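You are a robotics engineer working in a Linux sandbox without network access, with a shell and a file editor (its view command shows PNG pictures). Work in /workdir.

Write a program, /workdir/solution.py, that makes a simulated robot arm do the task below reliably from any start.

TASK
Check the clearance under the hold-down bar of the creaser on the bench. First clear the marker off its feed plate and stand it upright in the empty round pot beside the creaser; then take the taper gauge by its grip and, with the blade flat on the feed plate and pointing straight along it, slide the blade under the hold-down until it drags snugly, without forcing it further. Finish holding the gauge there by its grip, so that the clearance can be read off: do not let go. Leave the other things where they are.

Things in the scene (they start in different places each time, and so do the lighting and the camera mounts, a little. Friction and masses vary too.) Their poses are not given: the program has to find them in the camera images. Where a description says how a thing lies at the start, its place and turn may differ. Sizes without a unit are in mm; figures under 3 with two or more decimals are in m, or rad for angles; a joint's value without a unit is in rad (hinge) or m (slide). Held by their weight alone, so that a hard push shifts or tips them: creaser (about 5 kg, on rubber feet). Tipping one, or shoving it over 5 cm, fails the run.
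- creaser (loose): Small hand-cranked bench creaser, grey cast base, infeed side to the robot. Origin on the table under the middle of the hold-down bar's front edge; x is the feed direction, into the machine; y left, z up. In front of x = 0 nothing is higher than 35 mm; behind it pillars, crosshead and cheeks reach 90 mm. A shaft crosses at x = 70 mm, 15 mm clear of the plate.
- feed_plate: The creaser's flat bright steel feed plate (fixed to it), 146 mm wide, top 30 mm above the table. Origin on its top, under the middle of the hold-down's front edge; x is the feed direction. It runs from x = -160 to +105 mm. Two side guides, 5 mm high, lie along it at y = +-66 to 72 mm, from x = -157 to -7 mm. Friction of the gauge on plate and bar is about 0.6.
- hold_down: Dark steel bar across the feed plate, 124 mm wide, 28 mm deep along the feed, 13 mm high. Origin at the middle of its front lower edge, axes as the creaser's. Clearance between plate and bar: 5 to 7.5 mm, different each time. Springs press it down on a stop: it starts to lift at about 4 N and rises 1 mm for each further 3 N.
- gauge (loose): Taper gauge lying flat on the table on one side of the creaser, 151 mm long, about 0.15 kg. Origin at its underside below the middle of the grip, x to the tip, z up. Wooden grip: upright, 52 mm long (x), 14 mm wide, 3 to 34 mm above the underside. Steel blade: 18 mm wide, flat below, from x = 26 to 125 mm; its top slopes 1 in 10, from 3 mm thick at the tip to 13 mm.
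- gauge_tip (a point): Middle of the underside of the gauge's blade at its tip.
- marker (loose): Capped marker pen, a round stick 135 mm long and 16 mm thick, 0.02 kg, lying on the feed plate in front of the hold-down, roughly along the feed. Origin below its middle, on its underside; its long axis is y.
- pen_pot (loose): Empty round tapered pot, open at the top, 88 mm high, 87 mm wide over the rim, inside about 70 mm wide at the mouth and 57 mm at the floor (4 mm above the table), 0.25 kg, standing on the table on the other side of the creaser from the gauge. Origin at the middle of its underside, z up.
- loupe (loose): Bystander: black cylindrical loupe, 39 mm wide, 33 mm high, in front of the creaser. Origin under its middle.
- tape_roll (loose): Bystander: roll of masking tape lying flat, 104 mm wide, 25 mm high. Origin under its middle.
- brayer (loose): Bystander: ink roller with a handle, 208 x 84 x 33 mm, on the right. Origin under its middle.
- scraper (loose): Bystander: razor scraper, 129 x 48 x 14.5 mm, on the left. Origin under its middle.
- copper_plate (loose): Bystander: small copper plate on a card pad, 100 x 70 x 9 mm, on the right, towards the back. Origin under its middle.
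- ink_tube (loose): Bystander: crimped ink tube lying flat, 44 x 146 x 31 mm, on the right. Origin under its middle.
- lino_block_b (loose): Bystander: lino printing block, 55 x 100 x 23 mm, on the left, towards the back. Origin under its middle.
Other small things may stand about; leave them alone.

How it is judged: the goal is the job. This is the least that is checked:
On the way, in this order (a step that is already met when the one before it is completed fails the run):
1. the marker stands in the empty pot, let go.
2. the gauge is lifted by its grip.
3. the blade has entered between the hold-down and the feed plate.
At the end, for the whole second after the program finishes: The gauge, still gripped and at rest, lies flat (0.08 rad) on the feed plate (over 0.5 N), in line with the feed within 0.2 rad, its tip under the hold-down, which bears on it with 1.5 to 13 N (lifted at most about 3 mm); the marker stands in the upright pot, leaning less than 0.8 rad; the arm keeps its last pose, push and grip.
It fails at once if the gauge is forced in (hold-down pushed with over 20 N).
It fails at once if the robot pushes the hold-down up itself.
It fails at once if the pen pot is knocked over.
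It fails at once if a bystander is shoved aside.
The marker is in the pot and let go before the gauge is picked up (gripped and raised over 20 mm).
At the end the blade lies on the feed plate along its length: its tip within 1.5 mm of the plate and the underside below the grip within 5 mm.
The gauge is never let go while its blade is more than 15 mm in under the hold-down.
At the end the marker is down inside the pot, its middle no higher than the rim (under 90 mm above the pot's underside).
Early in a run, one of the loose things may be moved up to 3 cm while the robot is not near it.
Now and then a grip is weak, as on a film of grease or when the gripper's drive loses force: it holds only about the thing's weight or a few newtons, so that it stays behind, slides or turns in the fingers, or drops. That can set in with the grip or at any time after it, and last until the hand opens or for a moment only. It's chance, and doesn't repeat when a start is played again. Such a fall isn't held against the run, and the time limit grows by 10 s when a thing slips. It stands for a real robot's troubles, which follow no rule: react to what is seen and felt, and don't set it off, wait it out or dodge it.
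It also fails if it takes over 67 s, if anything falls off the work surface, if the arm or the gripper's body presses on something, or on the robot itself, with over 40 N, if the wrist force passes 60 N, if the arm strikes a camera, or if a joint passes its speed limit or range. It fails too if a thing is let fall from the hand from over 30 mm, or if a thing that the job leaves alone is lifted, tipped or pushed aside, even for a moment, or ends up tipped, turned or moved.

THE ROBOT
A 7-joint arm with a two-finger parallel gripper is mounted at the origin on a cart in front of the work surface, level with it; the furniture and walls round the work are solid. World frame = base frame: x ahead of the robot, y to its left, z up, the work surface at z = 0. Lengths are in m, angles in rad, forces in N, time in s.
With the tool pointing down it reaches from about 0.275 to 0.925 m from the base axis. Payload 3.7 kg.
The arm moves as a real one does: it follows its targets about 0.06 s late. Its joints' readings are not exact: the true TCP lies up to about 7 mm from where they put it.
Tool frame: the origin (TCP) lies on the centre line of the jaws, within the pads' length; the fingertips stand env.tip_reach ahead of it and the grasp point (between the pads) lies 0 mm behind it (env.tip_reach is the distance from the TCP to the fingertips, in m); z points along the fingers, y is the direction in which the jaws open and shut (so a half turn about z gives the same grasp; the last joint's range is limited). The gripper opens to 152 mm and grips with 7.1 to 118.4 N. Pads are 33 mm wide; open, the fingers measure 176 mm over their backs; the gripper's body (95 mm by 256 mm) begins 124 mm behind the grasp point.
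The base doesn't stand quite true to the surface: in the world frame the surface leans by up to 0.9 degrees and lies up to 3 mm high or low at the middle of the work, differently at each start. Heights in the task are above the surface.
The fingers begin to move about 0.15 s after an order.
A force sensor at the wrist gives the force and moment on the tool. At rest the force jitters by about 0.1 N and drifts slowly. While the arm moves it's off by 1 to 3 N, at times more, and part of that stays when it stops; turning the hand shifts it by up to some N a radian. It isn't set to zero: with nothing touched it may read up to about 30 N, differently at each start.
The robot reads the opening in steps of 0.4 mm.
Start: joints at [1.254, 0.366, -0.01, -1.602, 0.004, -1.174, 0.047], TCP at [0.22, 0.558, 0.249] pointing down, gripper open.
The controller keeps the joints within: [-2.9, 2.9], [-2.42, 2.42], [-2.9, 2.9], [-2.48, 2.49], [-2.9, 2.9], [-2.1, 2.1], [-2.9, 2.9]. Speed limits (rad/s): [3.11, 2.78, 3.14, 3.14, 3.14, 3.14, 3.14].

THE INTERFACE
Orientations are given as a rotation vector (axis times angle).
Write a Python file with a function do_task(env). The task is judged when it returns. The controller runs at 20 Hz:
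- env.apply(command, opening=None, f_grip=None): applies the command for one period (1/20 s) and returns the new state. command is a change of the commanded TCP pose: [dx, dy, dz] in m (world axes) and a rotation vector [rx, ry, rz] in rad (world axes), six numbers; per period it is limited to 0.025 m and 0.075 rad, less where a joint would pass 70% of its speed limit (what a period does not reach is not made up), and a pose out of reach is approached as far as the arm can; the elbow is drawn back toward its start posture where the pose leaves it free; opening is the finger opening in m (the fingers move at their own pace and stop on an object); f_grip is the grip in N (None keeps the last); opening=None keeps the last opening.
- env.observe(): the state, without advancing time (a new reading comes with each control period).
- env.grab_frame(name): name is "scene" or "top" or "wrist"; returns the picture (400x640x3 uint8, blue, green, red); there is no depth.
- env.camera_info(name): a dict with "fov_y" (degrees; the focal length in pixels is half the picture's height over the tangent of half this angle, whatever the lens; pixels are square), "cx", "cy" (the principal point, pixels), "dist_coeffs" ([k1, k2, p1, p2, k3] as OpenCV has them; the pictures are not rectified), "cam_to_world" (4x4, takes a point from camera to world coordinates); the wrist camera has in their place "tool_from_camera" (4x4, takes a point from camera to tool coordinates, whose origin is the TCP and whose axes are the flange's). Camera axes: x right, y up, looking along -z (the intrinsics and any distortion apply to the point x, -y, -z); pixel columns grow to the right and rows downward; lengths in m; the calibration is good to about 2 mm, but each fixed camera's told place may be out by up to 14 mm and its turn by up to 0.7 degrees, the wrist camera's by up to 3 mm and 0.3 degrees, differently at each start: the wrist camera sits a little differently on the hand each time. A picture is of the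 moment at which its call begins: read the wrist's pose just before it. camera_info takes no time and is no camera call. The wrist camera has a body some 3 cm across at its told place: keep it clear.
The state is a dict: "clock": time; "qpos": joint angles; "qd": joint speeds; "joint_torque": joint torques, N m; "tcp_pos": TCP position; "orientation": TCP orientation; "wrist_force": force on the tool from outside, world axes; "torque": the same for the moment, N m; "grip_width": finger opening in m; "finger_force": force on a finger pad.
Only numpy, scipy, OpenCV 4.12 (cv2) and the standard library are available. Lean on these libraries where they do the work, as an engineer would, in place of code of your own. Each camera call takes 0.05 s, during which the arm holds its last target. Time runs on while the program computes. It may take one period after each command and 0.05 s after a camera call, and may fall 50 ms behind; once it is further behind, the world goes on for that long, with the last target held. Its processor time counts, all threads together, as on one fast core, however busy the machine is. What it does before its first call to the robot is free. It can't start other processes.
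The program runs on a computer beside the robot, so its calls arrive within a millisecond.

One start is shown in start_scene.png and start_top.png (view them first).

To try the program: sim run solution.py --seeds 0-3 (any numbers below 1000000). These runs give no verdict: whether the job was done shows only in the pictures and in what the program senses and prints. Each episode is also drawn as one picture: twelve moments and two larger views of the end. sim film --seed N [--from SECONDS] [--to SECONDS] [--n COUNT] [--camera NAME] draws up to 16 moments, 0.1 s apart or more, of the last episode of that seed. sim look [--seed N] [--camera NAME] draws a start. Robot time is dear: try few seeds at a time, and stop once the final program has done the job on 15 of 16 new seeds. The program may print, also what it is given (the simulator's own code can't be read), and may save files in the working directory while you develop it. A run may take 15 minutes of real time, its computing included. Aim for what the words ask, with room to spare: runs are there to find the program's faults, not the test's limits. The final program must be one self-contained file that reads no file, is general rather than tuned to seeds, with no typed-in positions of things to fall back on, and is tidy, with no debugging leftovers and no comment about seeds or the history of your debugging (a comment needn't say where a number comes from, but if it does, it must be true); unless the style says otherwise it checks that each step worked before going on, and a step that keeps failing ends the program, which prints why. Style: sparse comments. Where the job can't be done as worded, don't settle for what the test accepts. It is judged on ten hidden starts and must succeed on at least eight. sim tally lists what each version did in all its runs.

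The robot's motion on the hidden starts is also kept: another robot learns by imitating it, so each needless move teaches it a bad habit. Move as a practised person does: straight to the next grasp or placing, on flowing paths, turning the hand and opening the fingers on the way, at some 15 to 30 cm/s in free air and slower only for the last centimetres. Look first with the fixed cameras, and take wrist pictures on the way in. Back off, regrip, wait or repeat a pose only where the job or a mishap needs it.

View /workdir/start_scene.png

View /workdir/start_top.png

```bash
cd /workdir; ls -la; sim --help; sim run --help; sim look --help; sim film --help; nproc; python3 -c "import cv2,scipy,numpy;print(cv2.__version__,scipy.__version__,numpy.__version__)"
```

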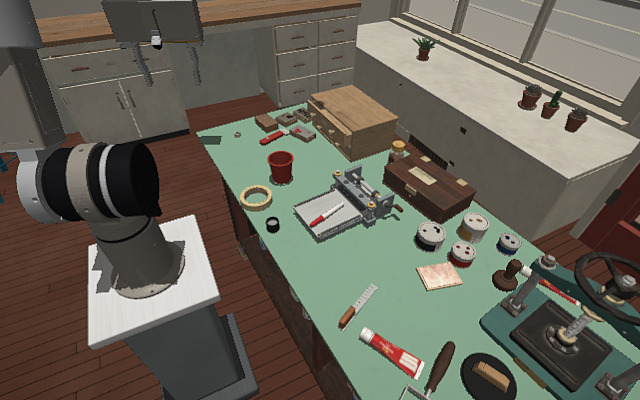

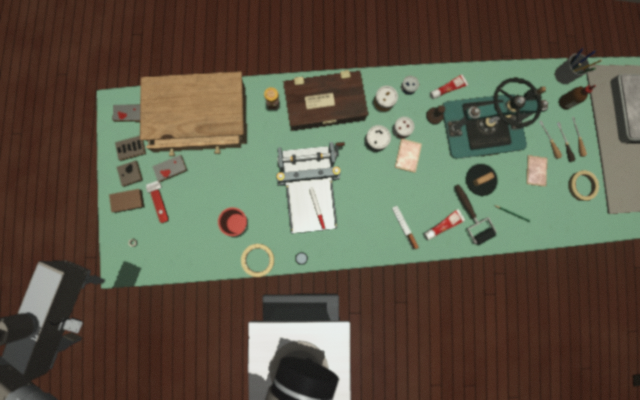

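```text
total 720
drwxr-xr-x  3 agent agent   4096 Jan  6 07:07 .
drwxr-xr-x 23 root  root    4096 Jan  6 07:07 ..
drwxr-xr-x  2 agent agent   4096 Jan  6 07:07 pics
-rw-r--r--  1 agent agent 378018 Jan  1  1970 start_scene.png
-rw-r--r--  1 agent agent 340071 Jan  1  1970 start_top.png
usage: sim [-h] {run,look,film,tally} ...

positional arguments:
  {run,look,film,tally}

options:
  -h, --help            show this help message and exit
usage: sim run [-h] [--seeds SEEDS] [--film] program

positional arguments:
  program

options:
  -h, --help     show this help message and exit
  --seeds SEEDS
  --film
usage: sim look [-h] [--seed SEED] [--camera CAMERA]

options:
  -h, --help       show this help message and exit
  --seed SEED
  --camera CAMERA
usage: sim film [-h] [--seed SEED] [--from START] [--to STOP] [--n N]
                [--camera CAMERA]

options:
  -h, --help       show this help message and exit
  --seed SEED
  --from START
  --to STOP
  --n N
  --camera CAMERA
4
4.12.0 1.16.1 2.3.5
```

```bash
cd /workdir; ls pics; for s in 0 1 2 3; do sim look --seed $s --camera top; done; sim look --seed 0 --camera wrist; sim look --seed 1; ls pics
mkdir -p dev; cat > dev/probe.py <<'E'
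import numpy as np, cv2, pickle, os, time
def do_task(env):
    s=env.observe(); print(s, env.tip_reach)
    d={'s':s}
    for n in ('scene','top','wrist'):
        d[n]=env.grab_frame(n); d[n+'_i']=env.camera_info(n); print(n,d[n+'_i'])
    print(os.getcwd(), [a for a in dir(env) if not a.startswith('_')])
    k=len([f for f in os.listdir('/workdir/dev') if f.startswith('start')])
    pickle.dump(d,open('/workdir/dev/start%d_%d.pkl'%(k,int(abs(d['top_i']['cam_to_world'][0][3])*1e6)),'wb'))
E
sim run dev/probe.py --seeds 0-0; ls dev
```

```text
picture: /workdir/pics/look_1.png
picture: /workdir/pics/look_2.png
picture: /workdir/pics/look_3.png
picture: /workdir/pics/look_4.png
picture: /workdir/pics/look_5.png
picture: /workdir/pics/look_6.png
look_1.png
look_2.png
look_3.png
look_4.png
look_5.png
look_6.png
seed 0: ran (1.45 s)
  peaks (forces smoothed over 0.04 s; joint_speed as a share of its limit): {'wrist_N': 0.03, 'joint_speed': 0.0}
  printed:
    {'clock': 0.0, 'qpos': array([ 1.25380112,  0.36685988, -0.00999845, -1.60257475,  0.00403212,
           -1.17370314,  0.04680218]), 'qd': array([-7.44049179e-04, -2.02904528e-04, -4.13307348e-04,  3.85071988e-04,
            1.04669732e-04,  4.79736704e-04,  6.88170006e-05]), 'joint_torque': array([-1.09766272e-01, -6.68442222e+01, -2.52101036e+00,  2.86816734e+01,
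           -1.16115488e+00,  4.70133013e-03,  2.73876543e-02]), 'tcp_pos': array([0.21938719, 0.55792748, 0.24875872]), 'orientation': array([ 2.59564898e+00,  1.76835991e+00, -2.03723979e-03]), 'wrist_force': array([  4.35376165,   8.40812061, -14.08616535]), 'torque': array([ 0.19597805, -0.25641085, -0.09520666]), 'finger_force': 0.0, 'grip_width': 0.152484} 0.011
    scene {'fov_y': 61.13154459802167, 'cx': 317.75184994978173, 'cy': 202.21546391311756, 'dist_coeffs': array([-0.00347806,  0.        ,  0.        ,  0.        ,  0.        ]), 'cam_to_world': array([[ 0.88925492,  0.33556764, -0.31083766,  0.17810231],
           [-0.45615663,  0.60027549, -0.65695545, -0.71453165],
           [-0.03386476,  0.72599152,  0.68686934,  0.76222012],
           [ 0.        ,  0.        ,  0.        ,  1.        ]])}
    top {'fov_y': 49.95069258378042, 'cx': 314.6146843993839, 'cy': 199.47538262157434, 'dist_coeffs': array([-0.10110776,  0.        ,  0.        ,  0.        ,  0.        ]), 'cam_to_world': array([[-0.00301771,  0.99603929, -0.08886291,  0.40886946],
           [-0.99996927, -0.00364871, -0.00693918, -0.02469543],
           [-0.00723594,  0.08883924,  0.99601969,  1.37059215],
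           [ 0.        ,  0.        ,  0.        ,  1.        ]])}
    wrist {'fov_y': 66.88407560050952, 'cx': 320.7241140365628, 'cy': 197.19552148086711, 'dist_coeffs': array([0.01766297, 0.        , 0.        , 0.        , 0.        ]), 'tool_from_camera': array([[-3.98351318e-04,  9.74559340e-01,  2.24129281e-01,
             8.03719515e-02],
           [ 9.99999920e-01,  3.78463416e-04,  1.31692875e-04,
             3.36532732e-03],
           [ 4.35177885e-05,  2.24129315e-01, -9.74559412e-01,
            -2.32576761e-01],
           [ 0.00000000e+00,  0.00000000e+00,  0.00000000e+00,
             1.00000000e+00]])}
    /workdir ['MotionError', 'apply', 'camera_info', 'grab_frame', 'observe', 'tip_reach']
1 run
probe.py
start0_408869.pkl
```

```bash
cd /workdir; python3 -c "
import cv2,numpy as np
a=[cv2.imread('pics/look_%d.png'%i) for i in range(1,7)]
print([x.shape for x in a])
cv2.imwrite('dev/m.png',np.vstack([np.hstack(a[0:2]),np.hstack(a[2:4]),np.hstack(a[4:6])]))"
```

View /workdir/dev/m.png

```text
[(400, 640, 3), (400, 640, 3), (400, 640, 3), (400, 640, 3), (400, 640, 3), (400, 640, 3)]
```

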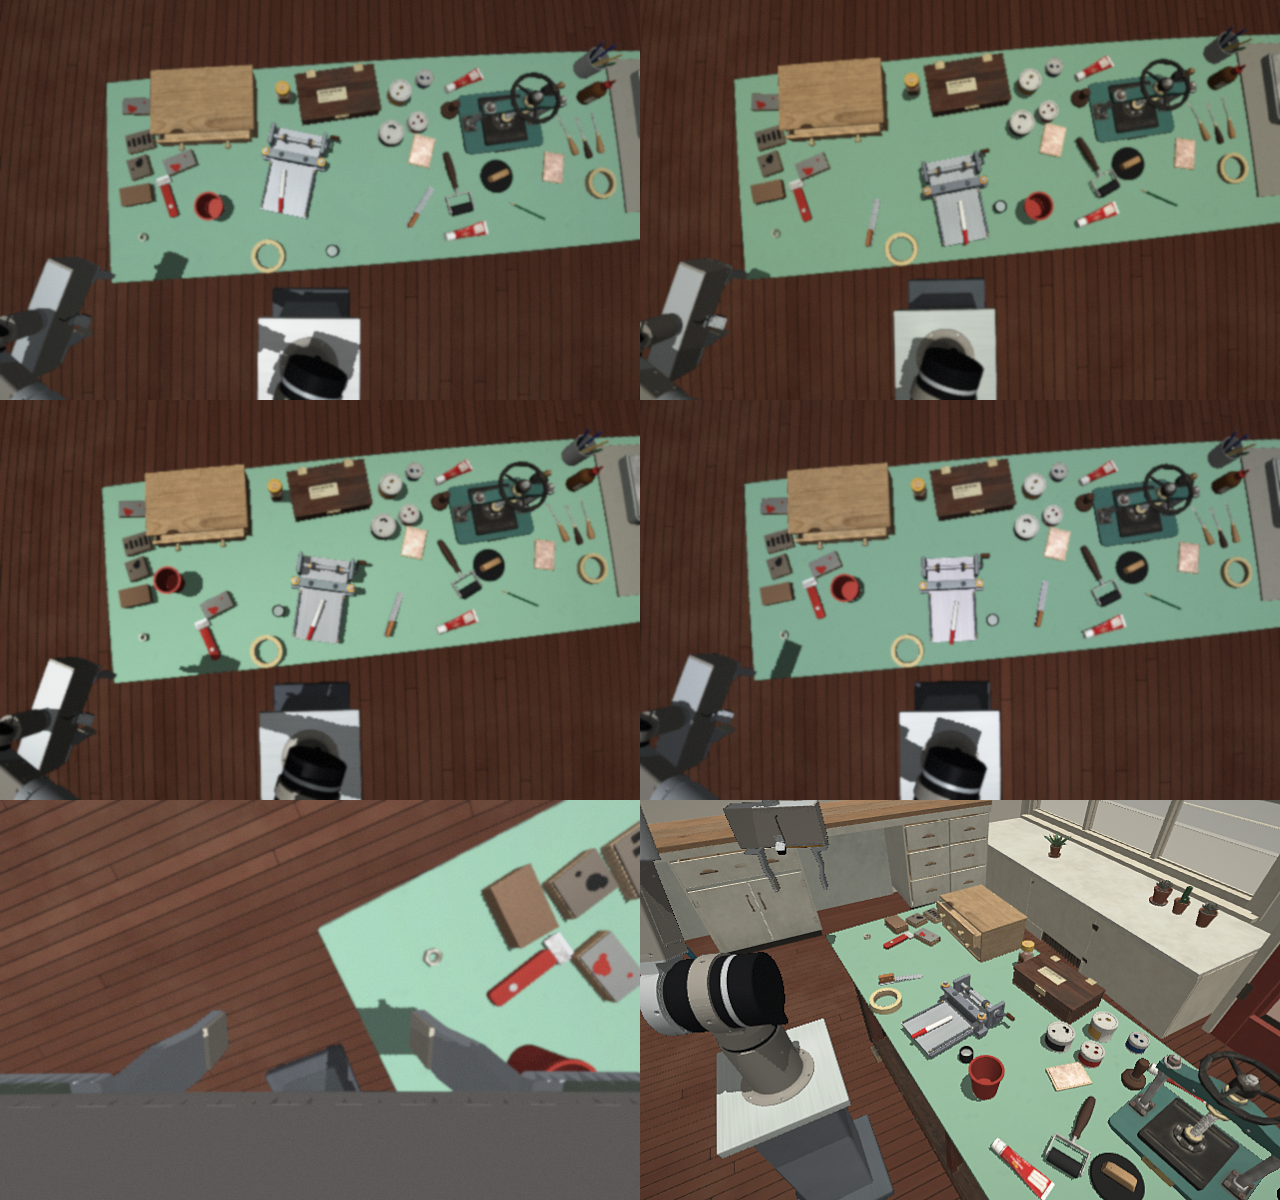

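```bash
cd /workdir; rm dev/start*; cat > dev/probe.py <<'E'
import numpy as np, pickle
def do_task(env):
    d={'s':env.observe()}
    for n in ('scene','top','wrist'):
        d[n]=env.grab_frame(n); d[n+'_i']=env.camera_info(n)
    k=int(abs(d['top_i']['cam_to_world'][0][3])*1e6); print('ID',k)
    pickle.dump(d,open('/workdir/dev/id_%d.pkl'%k,'wb'))
E
sim run dev/probe.py --seeds 0-15 > dev/probe.log; python3 - <<'E'
import re,os
t=open('/workdir/dev/probe.log').read()
for s,k in re.findall(r'seed (\d+):.*?ID (\d+)',t,re.S): os.rename(f'/workdir/dev/id_{k}.pkl',f'/workdir/dev/start{s}.pkl')
E
tail -5 dev/probe.log; ls dev
cat > dev/rect.py <<'E'
import numpy as np,cv2,pickle
def proj(info,T,P):
    c=(P-T[:3,3])@T[:3,:3]; x=c[...,0]/-c[...,2]; y=c[...,1]/c[...,2]
    f=200/np.tan(np.radians(info['fov_y'])/2); k=1+info['dist_coeffs'][0]*(x*x+y*y)
    return np.stack([f*x*k+info['cx'],f*y*k+info['cy']],-1).astype(np.float32)
X,Y=np.meshgrid(np.arange(.85,.2,-.002),np.arange(.55,-.55,-.002),indexing='ij')
P=np.stack([X,Y,X*0+.02],-1)
o=[]
for s in range(16):
    d=pickle.load(open(f'dev/start{s}.pkl','rb')); i=d['top_i']
    o.append(cv2.remap(d['top'],proj(i,i['cam_to_world'],P),None,cv2.INTER_CUBIC)); cv2.putText(o[-1],str(s),(5,20),0,.7,(255,255,255),2)
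    print(s,i['cam_to_world'][:3,3].round(3),round(i['fov_y'],1),i['dist_coeffs'][0].round(3),d['wrist_i']['tool_from_camera'][:3,3].round(4),round(d['wrist_i']['fov_y'],1),d['s']['qpos'].round(2))
cv2.imwrite('dev/m.png',np.vstack([np.hstack(o[i:i+3]) for i in range(0,15,3)]))
E
python3 dev/rect.py
```

View /workdir/dev/m.png

```text
seed 15: ran (1.45 s)
  peaks (forces smoothed over 0.04 s; joint_speed as a share of its limit): {'wrist_N': 0.06, 'joint_speed': 0.0}
  printed:
    ID 383401
16 run
m.png
probe.log
probe.py
start0.pkl
start1.pkl
start10.pkl
start11.pkl
start12.pkl
start13.pkl
start14.pkl
start15.pkl
start2.pkl
start3.pkl
start4.pkl
start5.pkl
start6.pkl
start7.pkl
start8.pkl
start9.pkl
0 [ 0.409 -0.025  1.371] 50.0 -0.101 [ 0.0804  0.0034 -0.2326] 66.9 [ 1.25  0.37 -0.01 -1.6   0.   -1.17  0.05]
1 [ 0.415 -0.02   1.358] 50.0 -0.101 [ 0.0804  0.0034 -0.2326] 66.9 [ 1.25  0.37 -0.01 -1.6   0.   -1.17  0.05]
2 [ 0.388 -0.047  1.394] 50.0 -0.101 [ 0.0804  0.0034 -0.2326] 66.9 [ 1.25  0.37 -0.01 -1.6   0.   -1.17  0.05]
3 [ 0.385 -0.038  1.384] 50.0 -0.101 [ 0.0804  0.0034 -0.2326] 66.9 [ 1.25  0.37 -0.01 -1.6   0.   -1.17  0.05]
4 [ 0.414 -0.02   1.354] 50.0 -0.101 [ 0.0804  0.0034 -0.2326] 66.9 [ 1.25  0.37 -0.01 -1.6   0.   -1.17  0.05]
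5 [ 0.38  -0.043  1.382] 50.0 -0.101 [ 0.0804  0.0034 -0.2326] 66.9 [ 1.25  0.37 -0.01 -1.6   0.   -1.17  0.05]
6 [ 0.398 -0.045  1.393] 50.0 -0.101 [ 0.0804  0.0034 -0.2326] 66.9 [ 1.25  0.37 -0.01 -1.6   0.   -1.17  0.05]
7 [ 0.388 -0.033  1.356] 50.0 -0.101 [ 0.0804  0.0034 -0.2326] 66.9 [ 1.25  0.37 -0.01 -1.6   0.   -1.17  0.05]
8 [ 0.385 -0.021  1.383] 50.0 -0.101 [ 0.0804  0.0034 -0.2326] 66.9 [ 1.25  0.37 -0.01 -1.6   0.   -1.17  0.05]
9 [ 0.396 -0.018  1.385] 50.0 -0.101 [ 0.0804  0.0034 -0.2326] 66.9 [ 1.25  0.37 -0.01 -1.6   0.   -1.17  0.05]
10 [ 0.407 -0.042  1.392] 50.0 -0.101 [ 0.0804  0.0034 -0.2326] 66.9 [ 1.25  0.37 -0.01 -1.6   0.   -1.17  0.05]
11 [ 0.368 -0.02   1.355] 50.0 -0.101 [ 0.0804  0.0034 -0.2326] 66.9 [ 1.25  0.37 -0.01 -1.6   0.   -1.17  0.05]
12 [ 0.366 -0.022  1.387] 50.0 -0.101 [ 0.0804  0.0034 -0.2326] 66.9 [ 1.25  0.37 -0.01 -1.6   0.   -1.17  0.05]
13 [ 0.415 -0.042  1.371] 50.0 -0.101 [ 0.0804  0.0034 -0.2326] 66.9 [ 1.25  0.37 -0.01 -1.6   0.   -1.17  0.05]
14 [ 0.368 -0.015  1.358] 50.0 -0.101 [ 0.0804  0.0034 -0.2326] 66.9 [ 1.25  0.37 -0.01 -1.6   0.   -1.17  0.05]
15 [ 0.383 -0.057  1.357] 50.0 -0.101 [ 0.0804  0.0034 -0.2326] 66.9 [ 1.25  0.37 -0.01 -1.6   0.   -1.17  0.05]
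```

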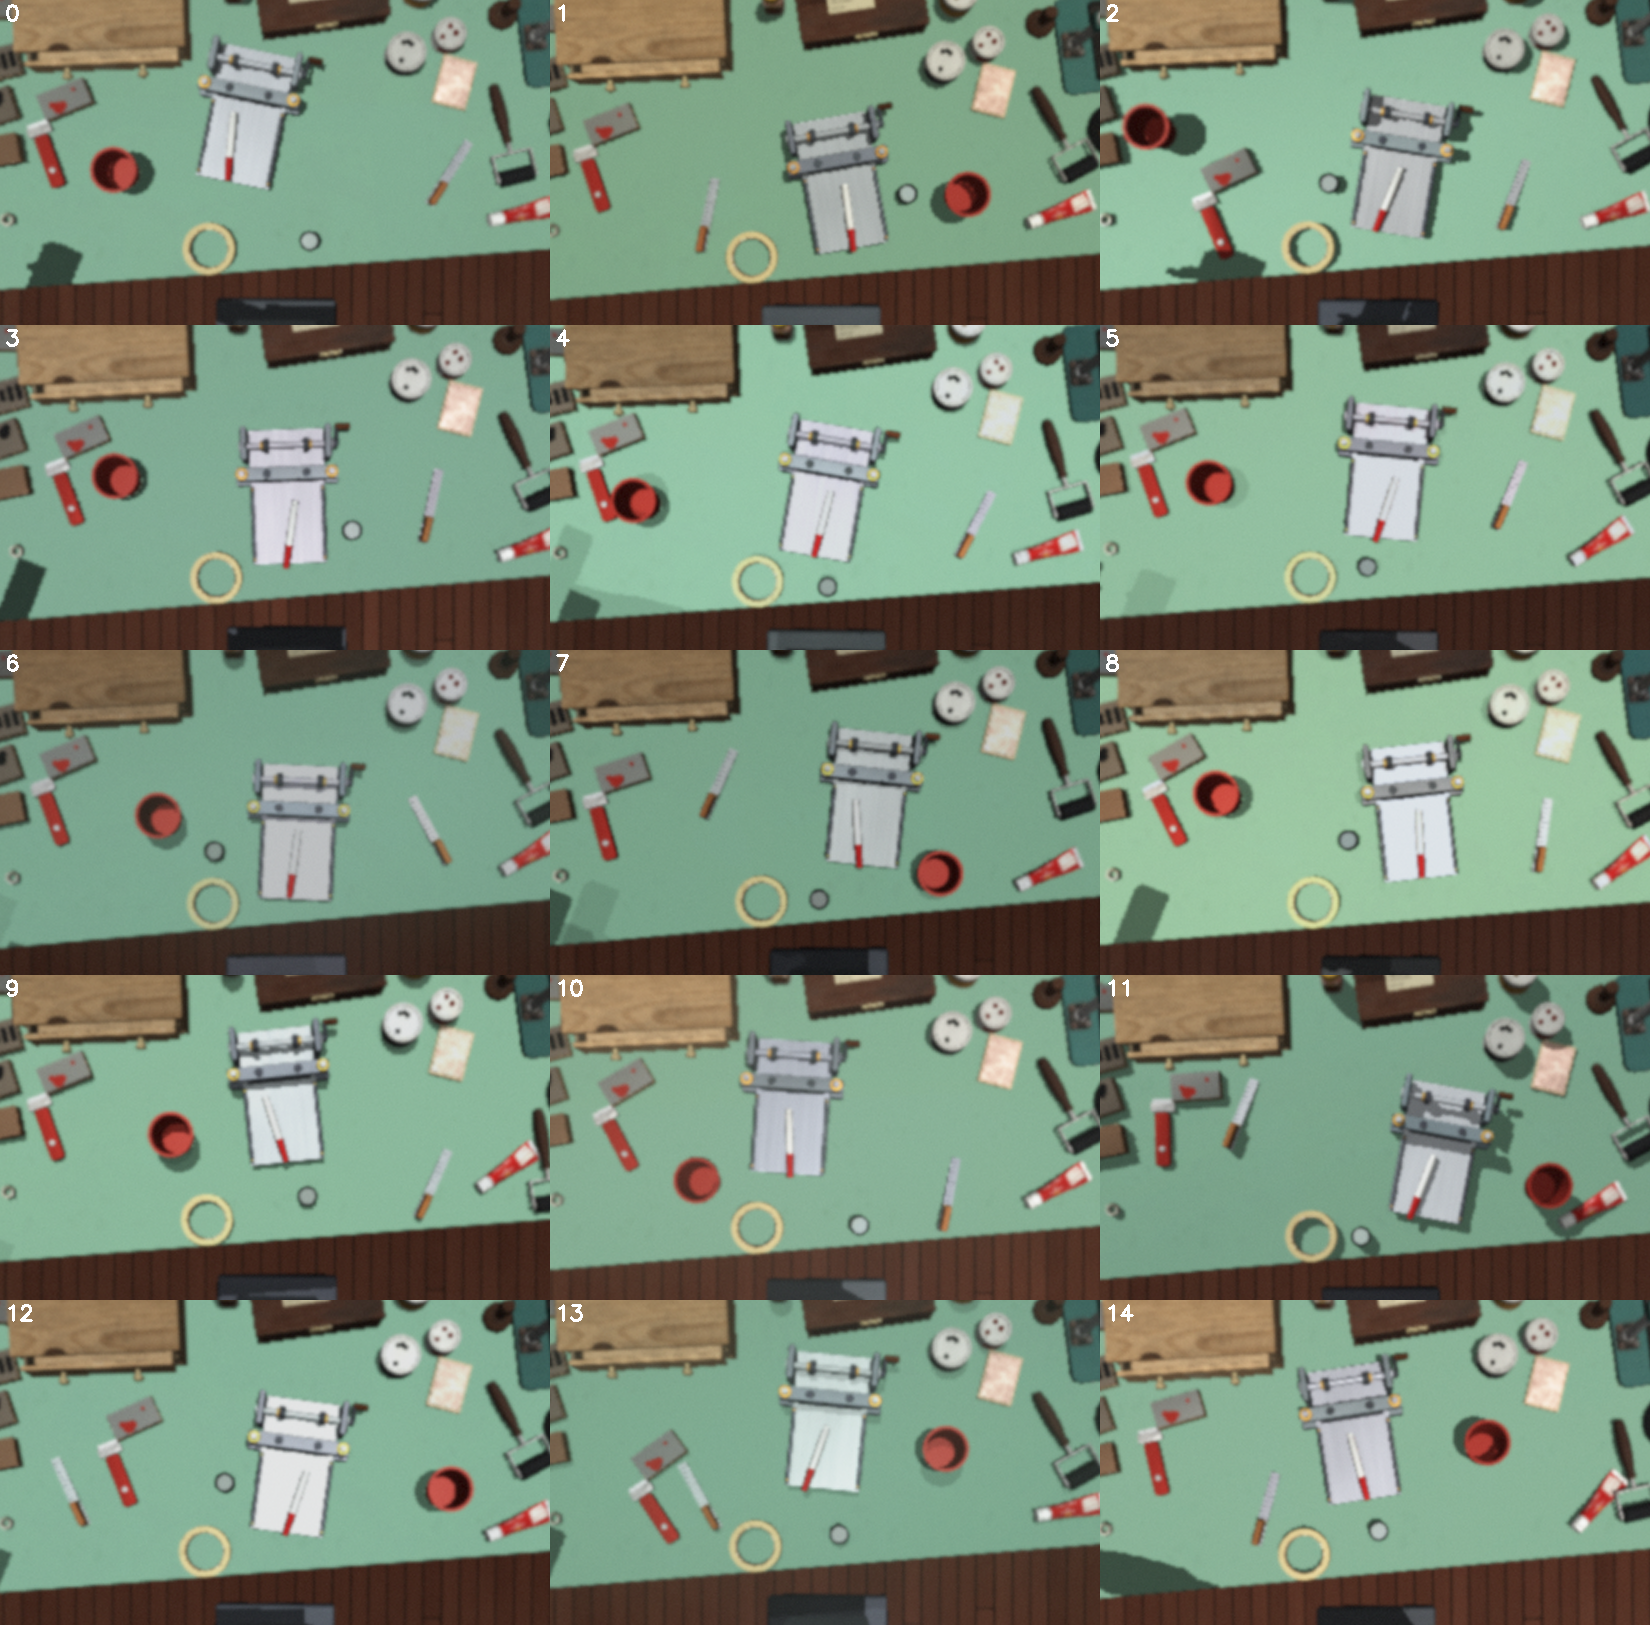

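```bash
cd /workdir; cat > dev/probe2.py <<'E'
import numpy as np, pickle
from scipy.spatial.transform import Rotation as Ro
def ori(yaw,tilt=0): return Ro.from_euler('z',yaw)*Ro.from_euler('y',-tilt)*Ro.from_euler('x',np.pi)
def do_task(env):
    s=env.observe(); C={'p':s['tcp_pos'].copy(),'R':Ro.from_rotvec(s['orientation'])}; log=[]; pics=[]
    def step(p,R,o=None,f=None):
        s=env.apply(np.r_[p-C['p'],(R*C['R'].inv()).as_rotvec()],o,f); C['p']=p;C['R']=R
        log.append(dict(s,cp=p,cR=R.as_rotvec())); return s
    def pic(tag):
        s=env.observe(); pics.append((tag,s,env.grab_frame('wrist')))
    def go(p,R,T,o=None,shots=()):
        p0,R0=C['p'],C['R']; n=int(T*20); d=(R*R0.inv()).as_rotvec(); p=np.array(p)
        for i in range(1,n+1):
            u=i/n; u=u*u*(3-2*u); step(p0+(p-p0)*u,Ro.from_rotvec(d*u)*R0,o)
            if i in shots: pic('mv')
    def wait(n,o=None):
        for i in range(n): step(C['p'],C['R'],o)
    pic('start')
    go([.46,.09,.16],ori(0,.3),2.6,.045,(20,28,36,44)); wait(4); pic('a')
    go([.50,.09,.09],ori(0,.6),1); wait(4); pic('b')
    go([.53,.04,.07],ori(-.2,.6),1,0.0); wait(8); pic('closed'); f0=env.observe()['wrist_force']
    for i in range(50):
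        s=step(C['p']-[0,0,.0007],C['R'])
        if s['wrist_force'][2]-f0[2]>6: break
    wait(6); print('touch',s['tcp_pos']); pic('touch')
    go([.53,.04,.15],ori(-.2,.6),.8,.03)
    go([.51,.32,.22],ori(.5,-.85),2.2,None,(10,20,30)); wait(4); pic('pot')
    go([.51,.32,.16],ori(.5,-.85),.7); wait(4); pic('pot2')
    go([.48,0,.2],ori(0,0),2,.05)
    go([.466,-.33,.12],ori(-.5,0),1.8,None,(18,27)); wait(4); pic('g')
    go([.466,-.33,.06],ori(-.5,0),.7); wait(4); pic('g2')
    go([.466,-.2,.12],ori(-.4,0),.9)
    go([.51,.08,.1],ori(-.2,0),1.4); wait(4); pic('c')
    pickle.dump((log,pics),open('/workdir/dev/p2.pkl','wb'))
E
sim run dev/probe2.py --seeds 0-0; python3 - <<'E'
import pickle,cv2,numpy as np
log,pics=pickle.load(open('/workdir/dev/p2.pkl','rb'))
o=[p[2] for p in pics]; print([p[0] for p in pics])
o=o[1:]
while len(o)%3:o.append(o[0]*0)
cv2.imwrite('/workdir/dev/m.png',np.vstack([np.hstack([x[:300] for x in o[i:i+3]]) for i in range(0,len(o),3)]))
E
```

View /workdir/dev/m.png

```text
seed 0: ran (21.2 s)
  peaks (forces smoothed over 0.04 s; joint_speed as a share of its limit): {'wrist_N': 48.34, 'joint_speed': 0.74}
  printed:
    touch [0.53050307 0.04034622 0.04720083]
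seed 0 drawn, picture: /workdir/pics/film_18_0.png
1 run
['start', 'mv', 'mv', 'mv', 'mv', 'a', 'b', 'closed', 'touch', 'mv', 'mv', 'mv', 'pot', 'pot2', 'mv', 'mv', 'g', 'g2', 'c']
```

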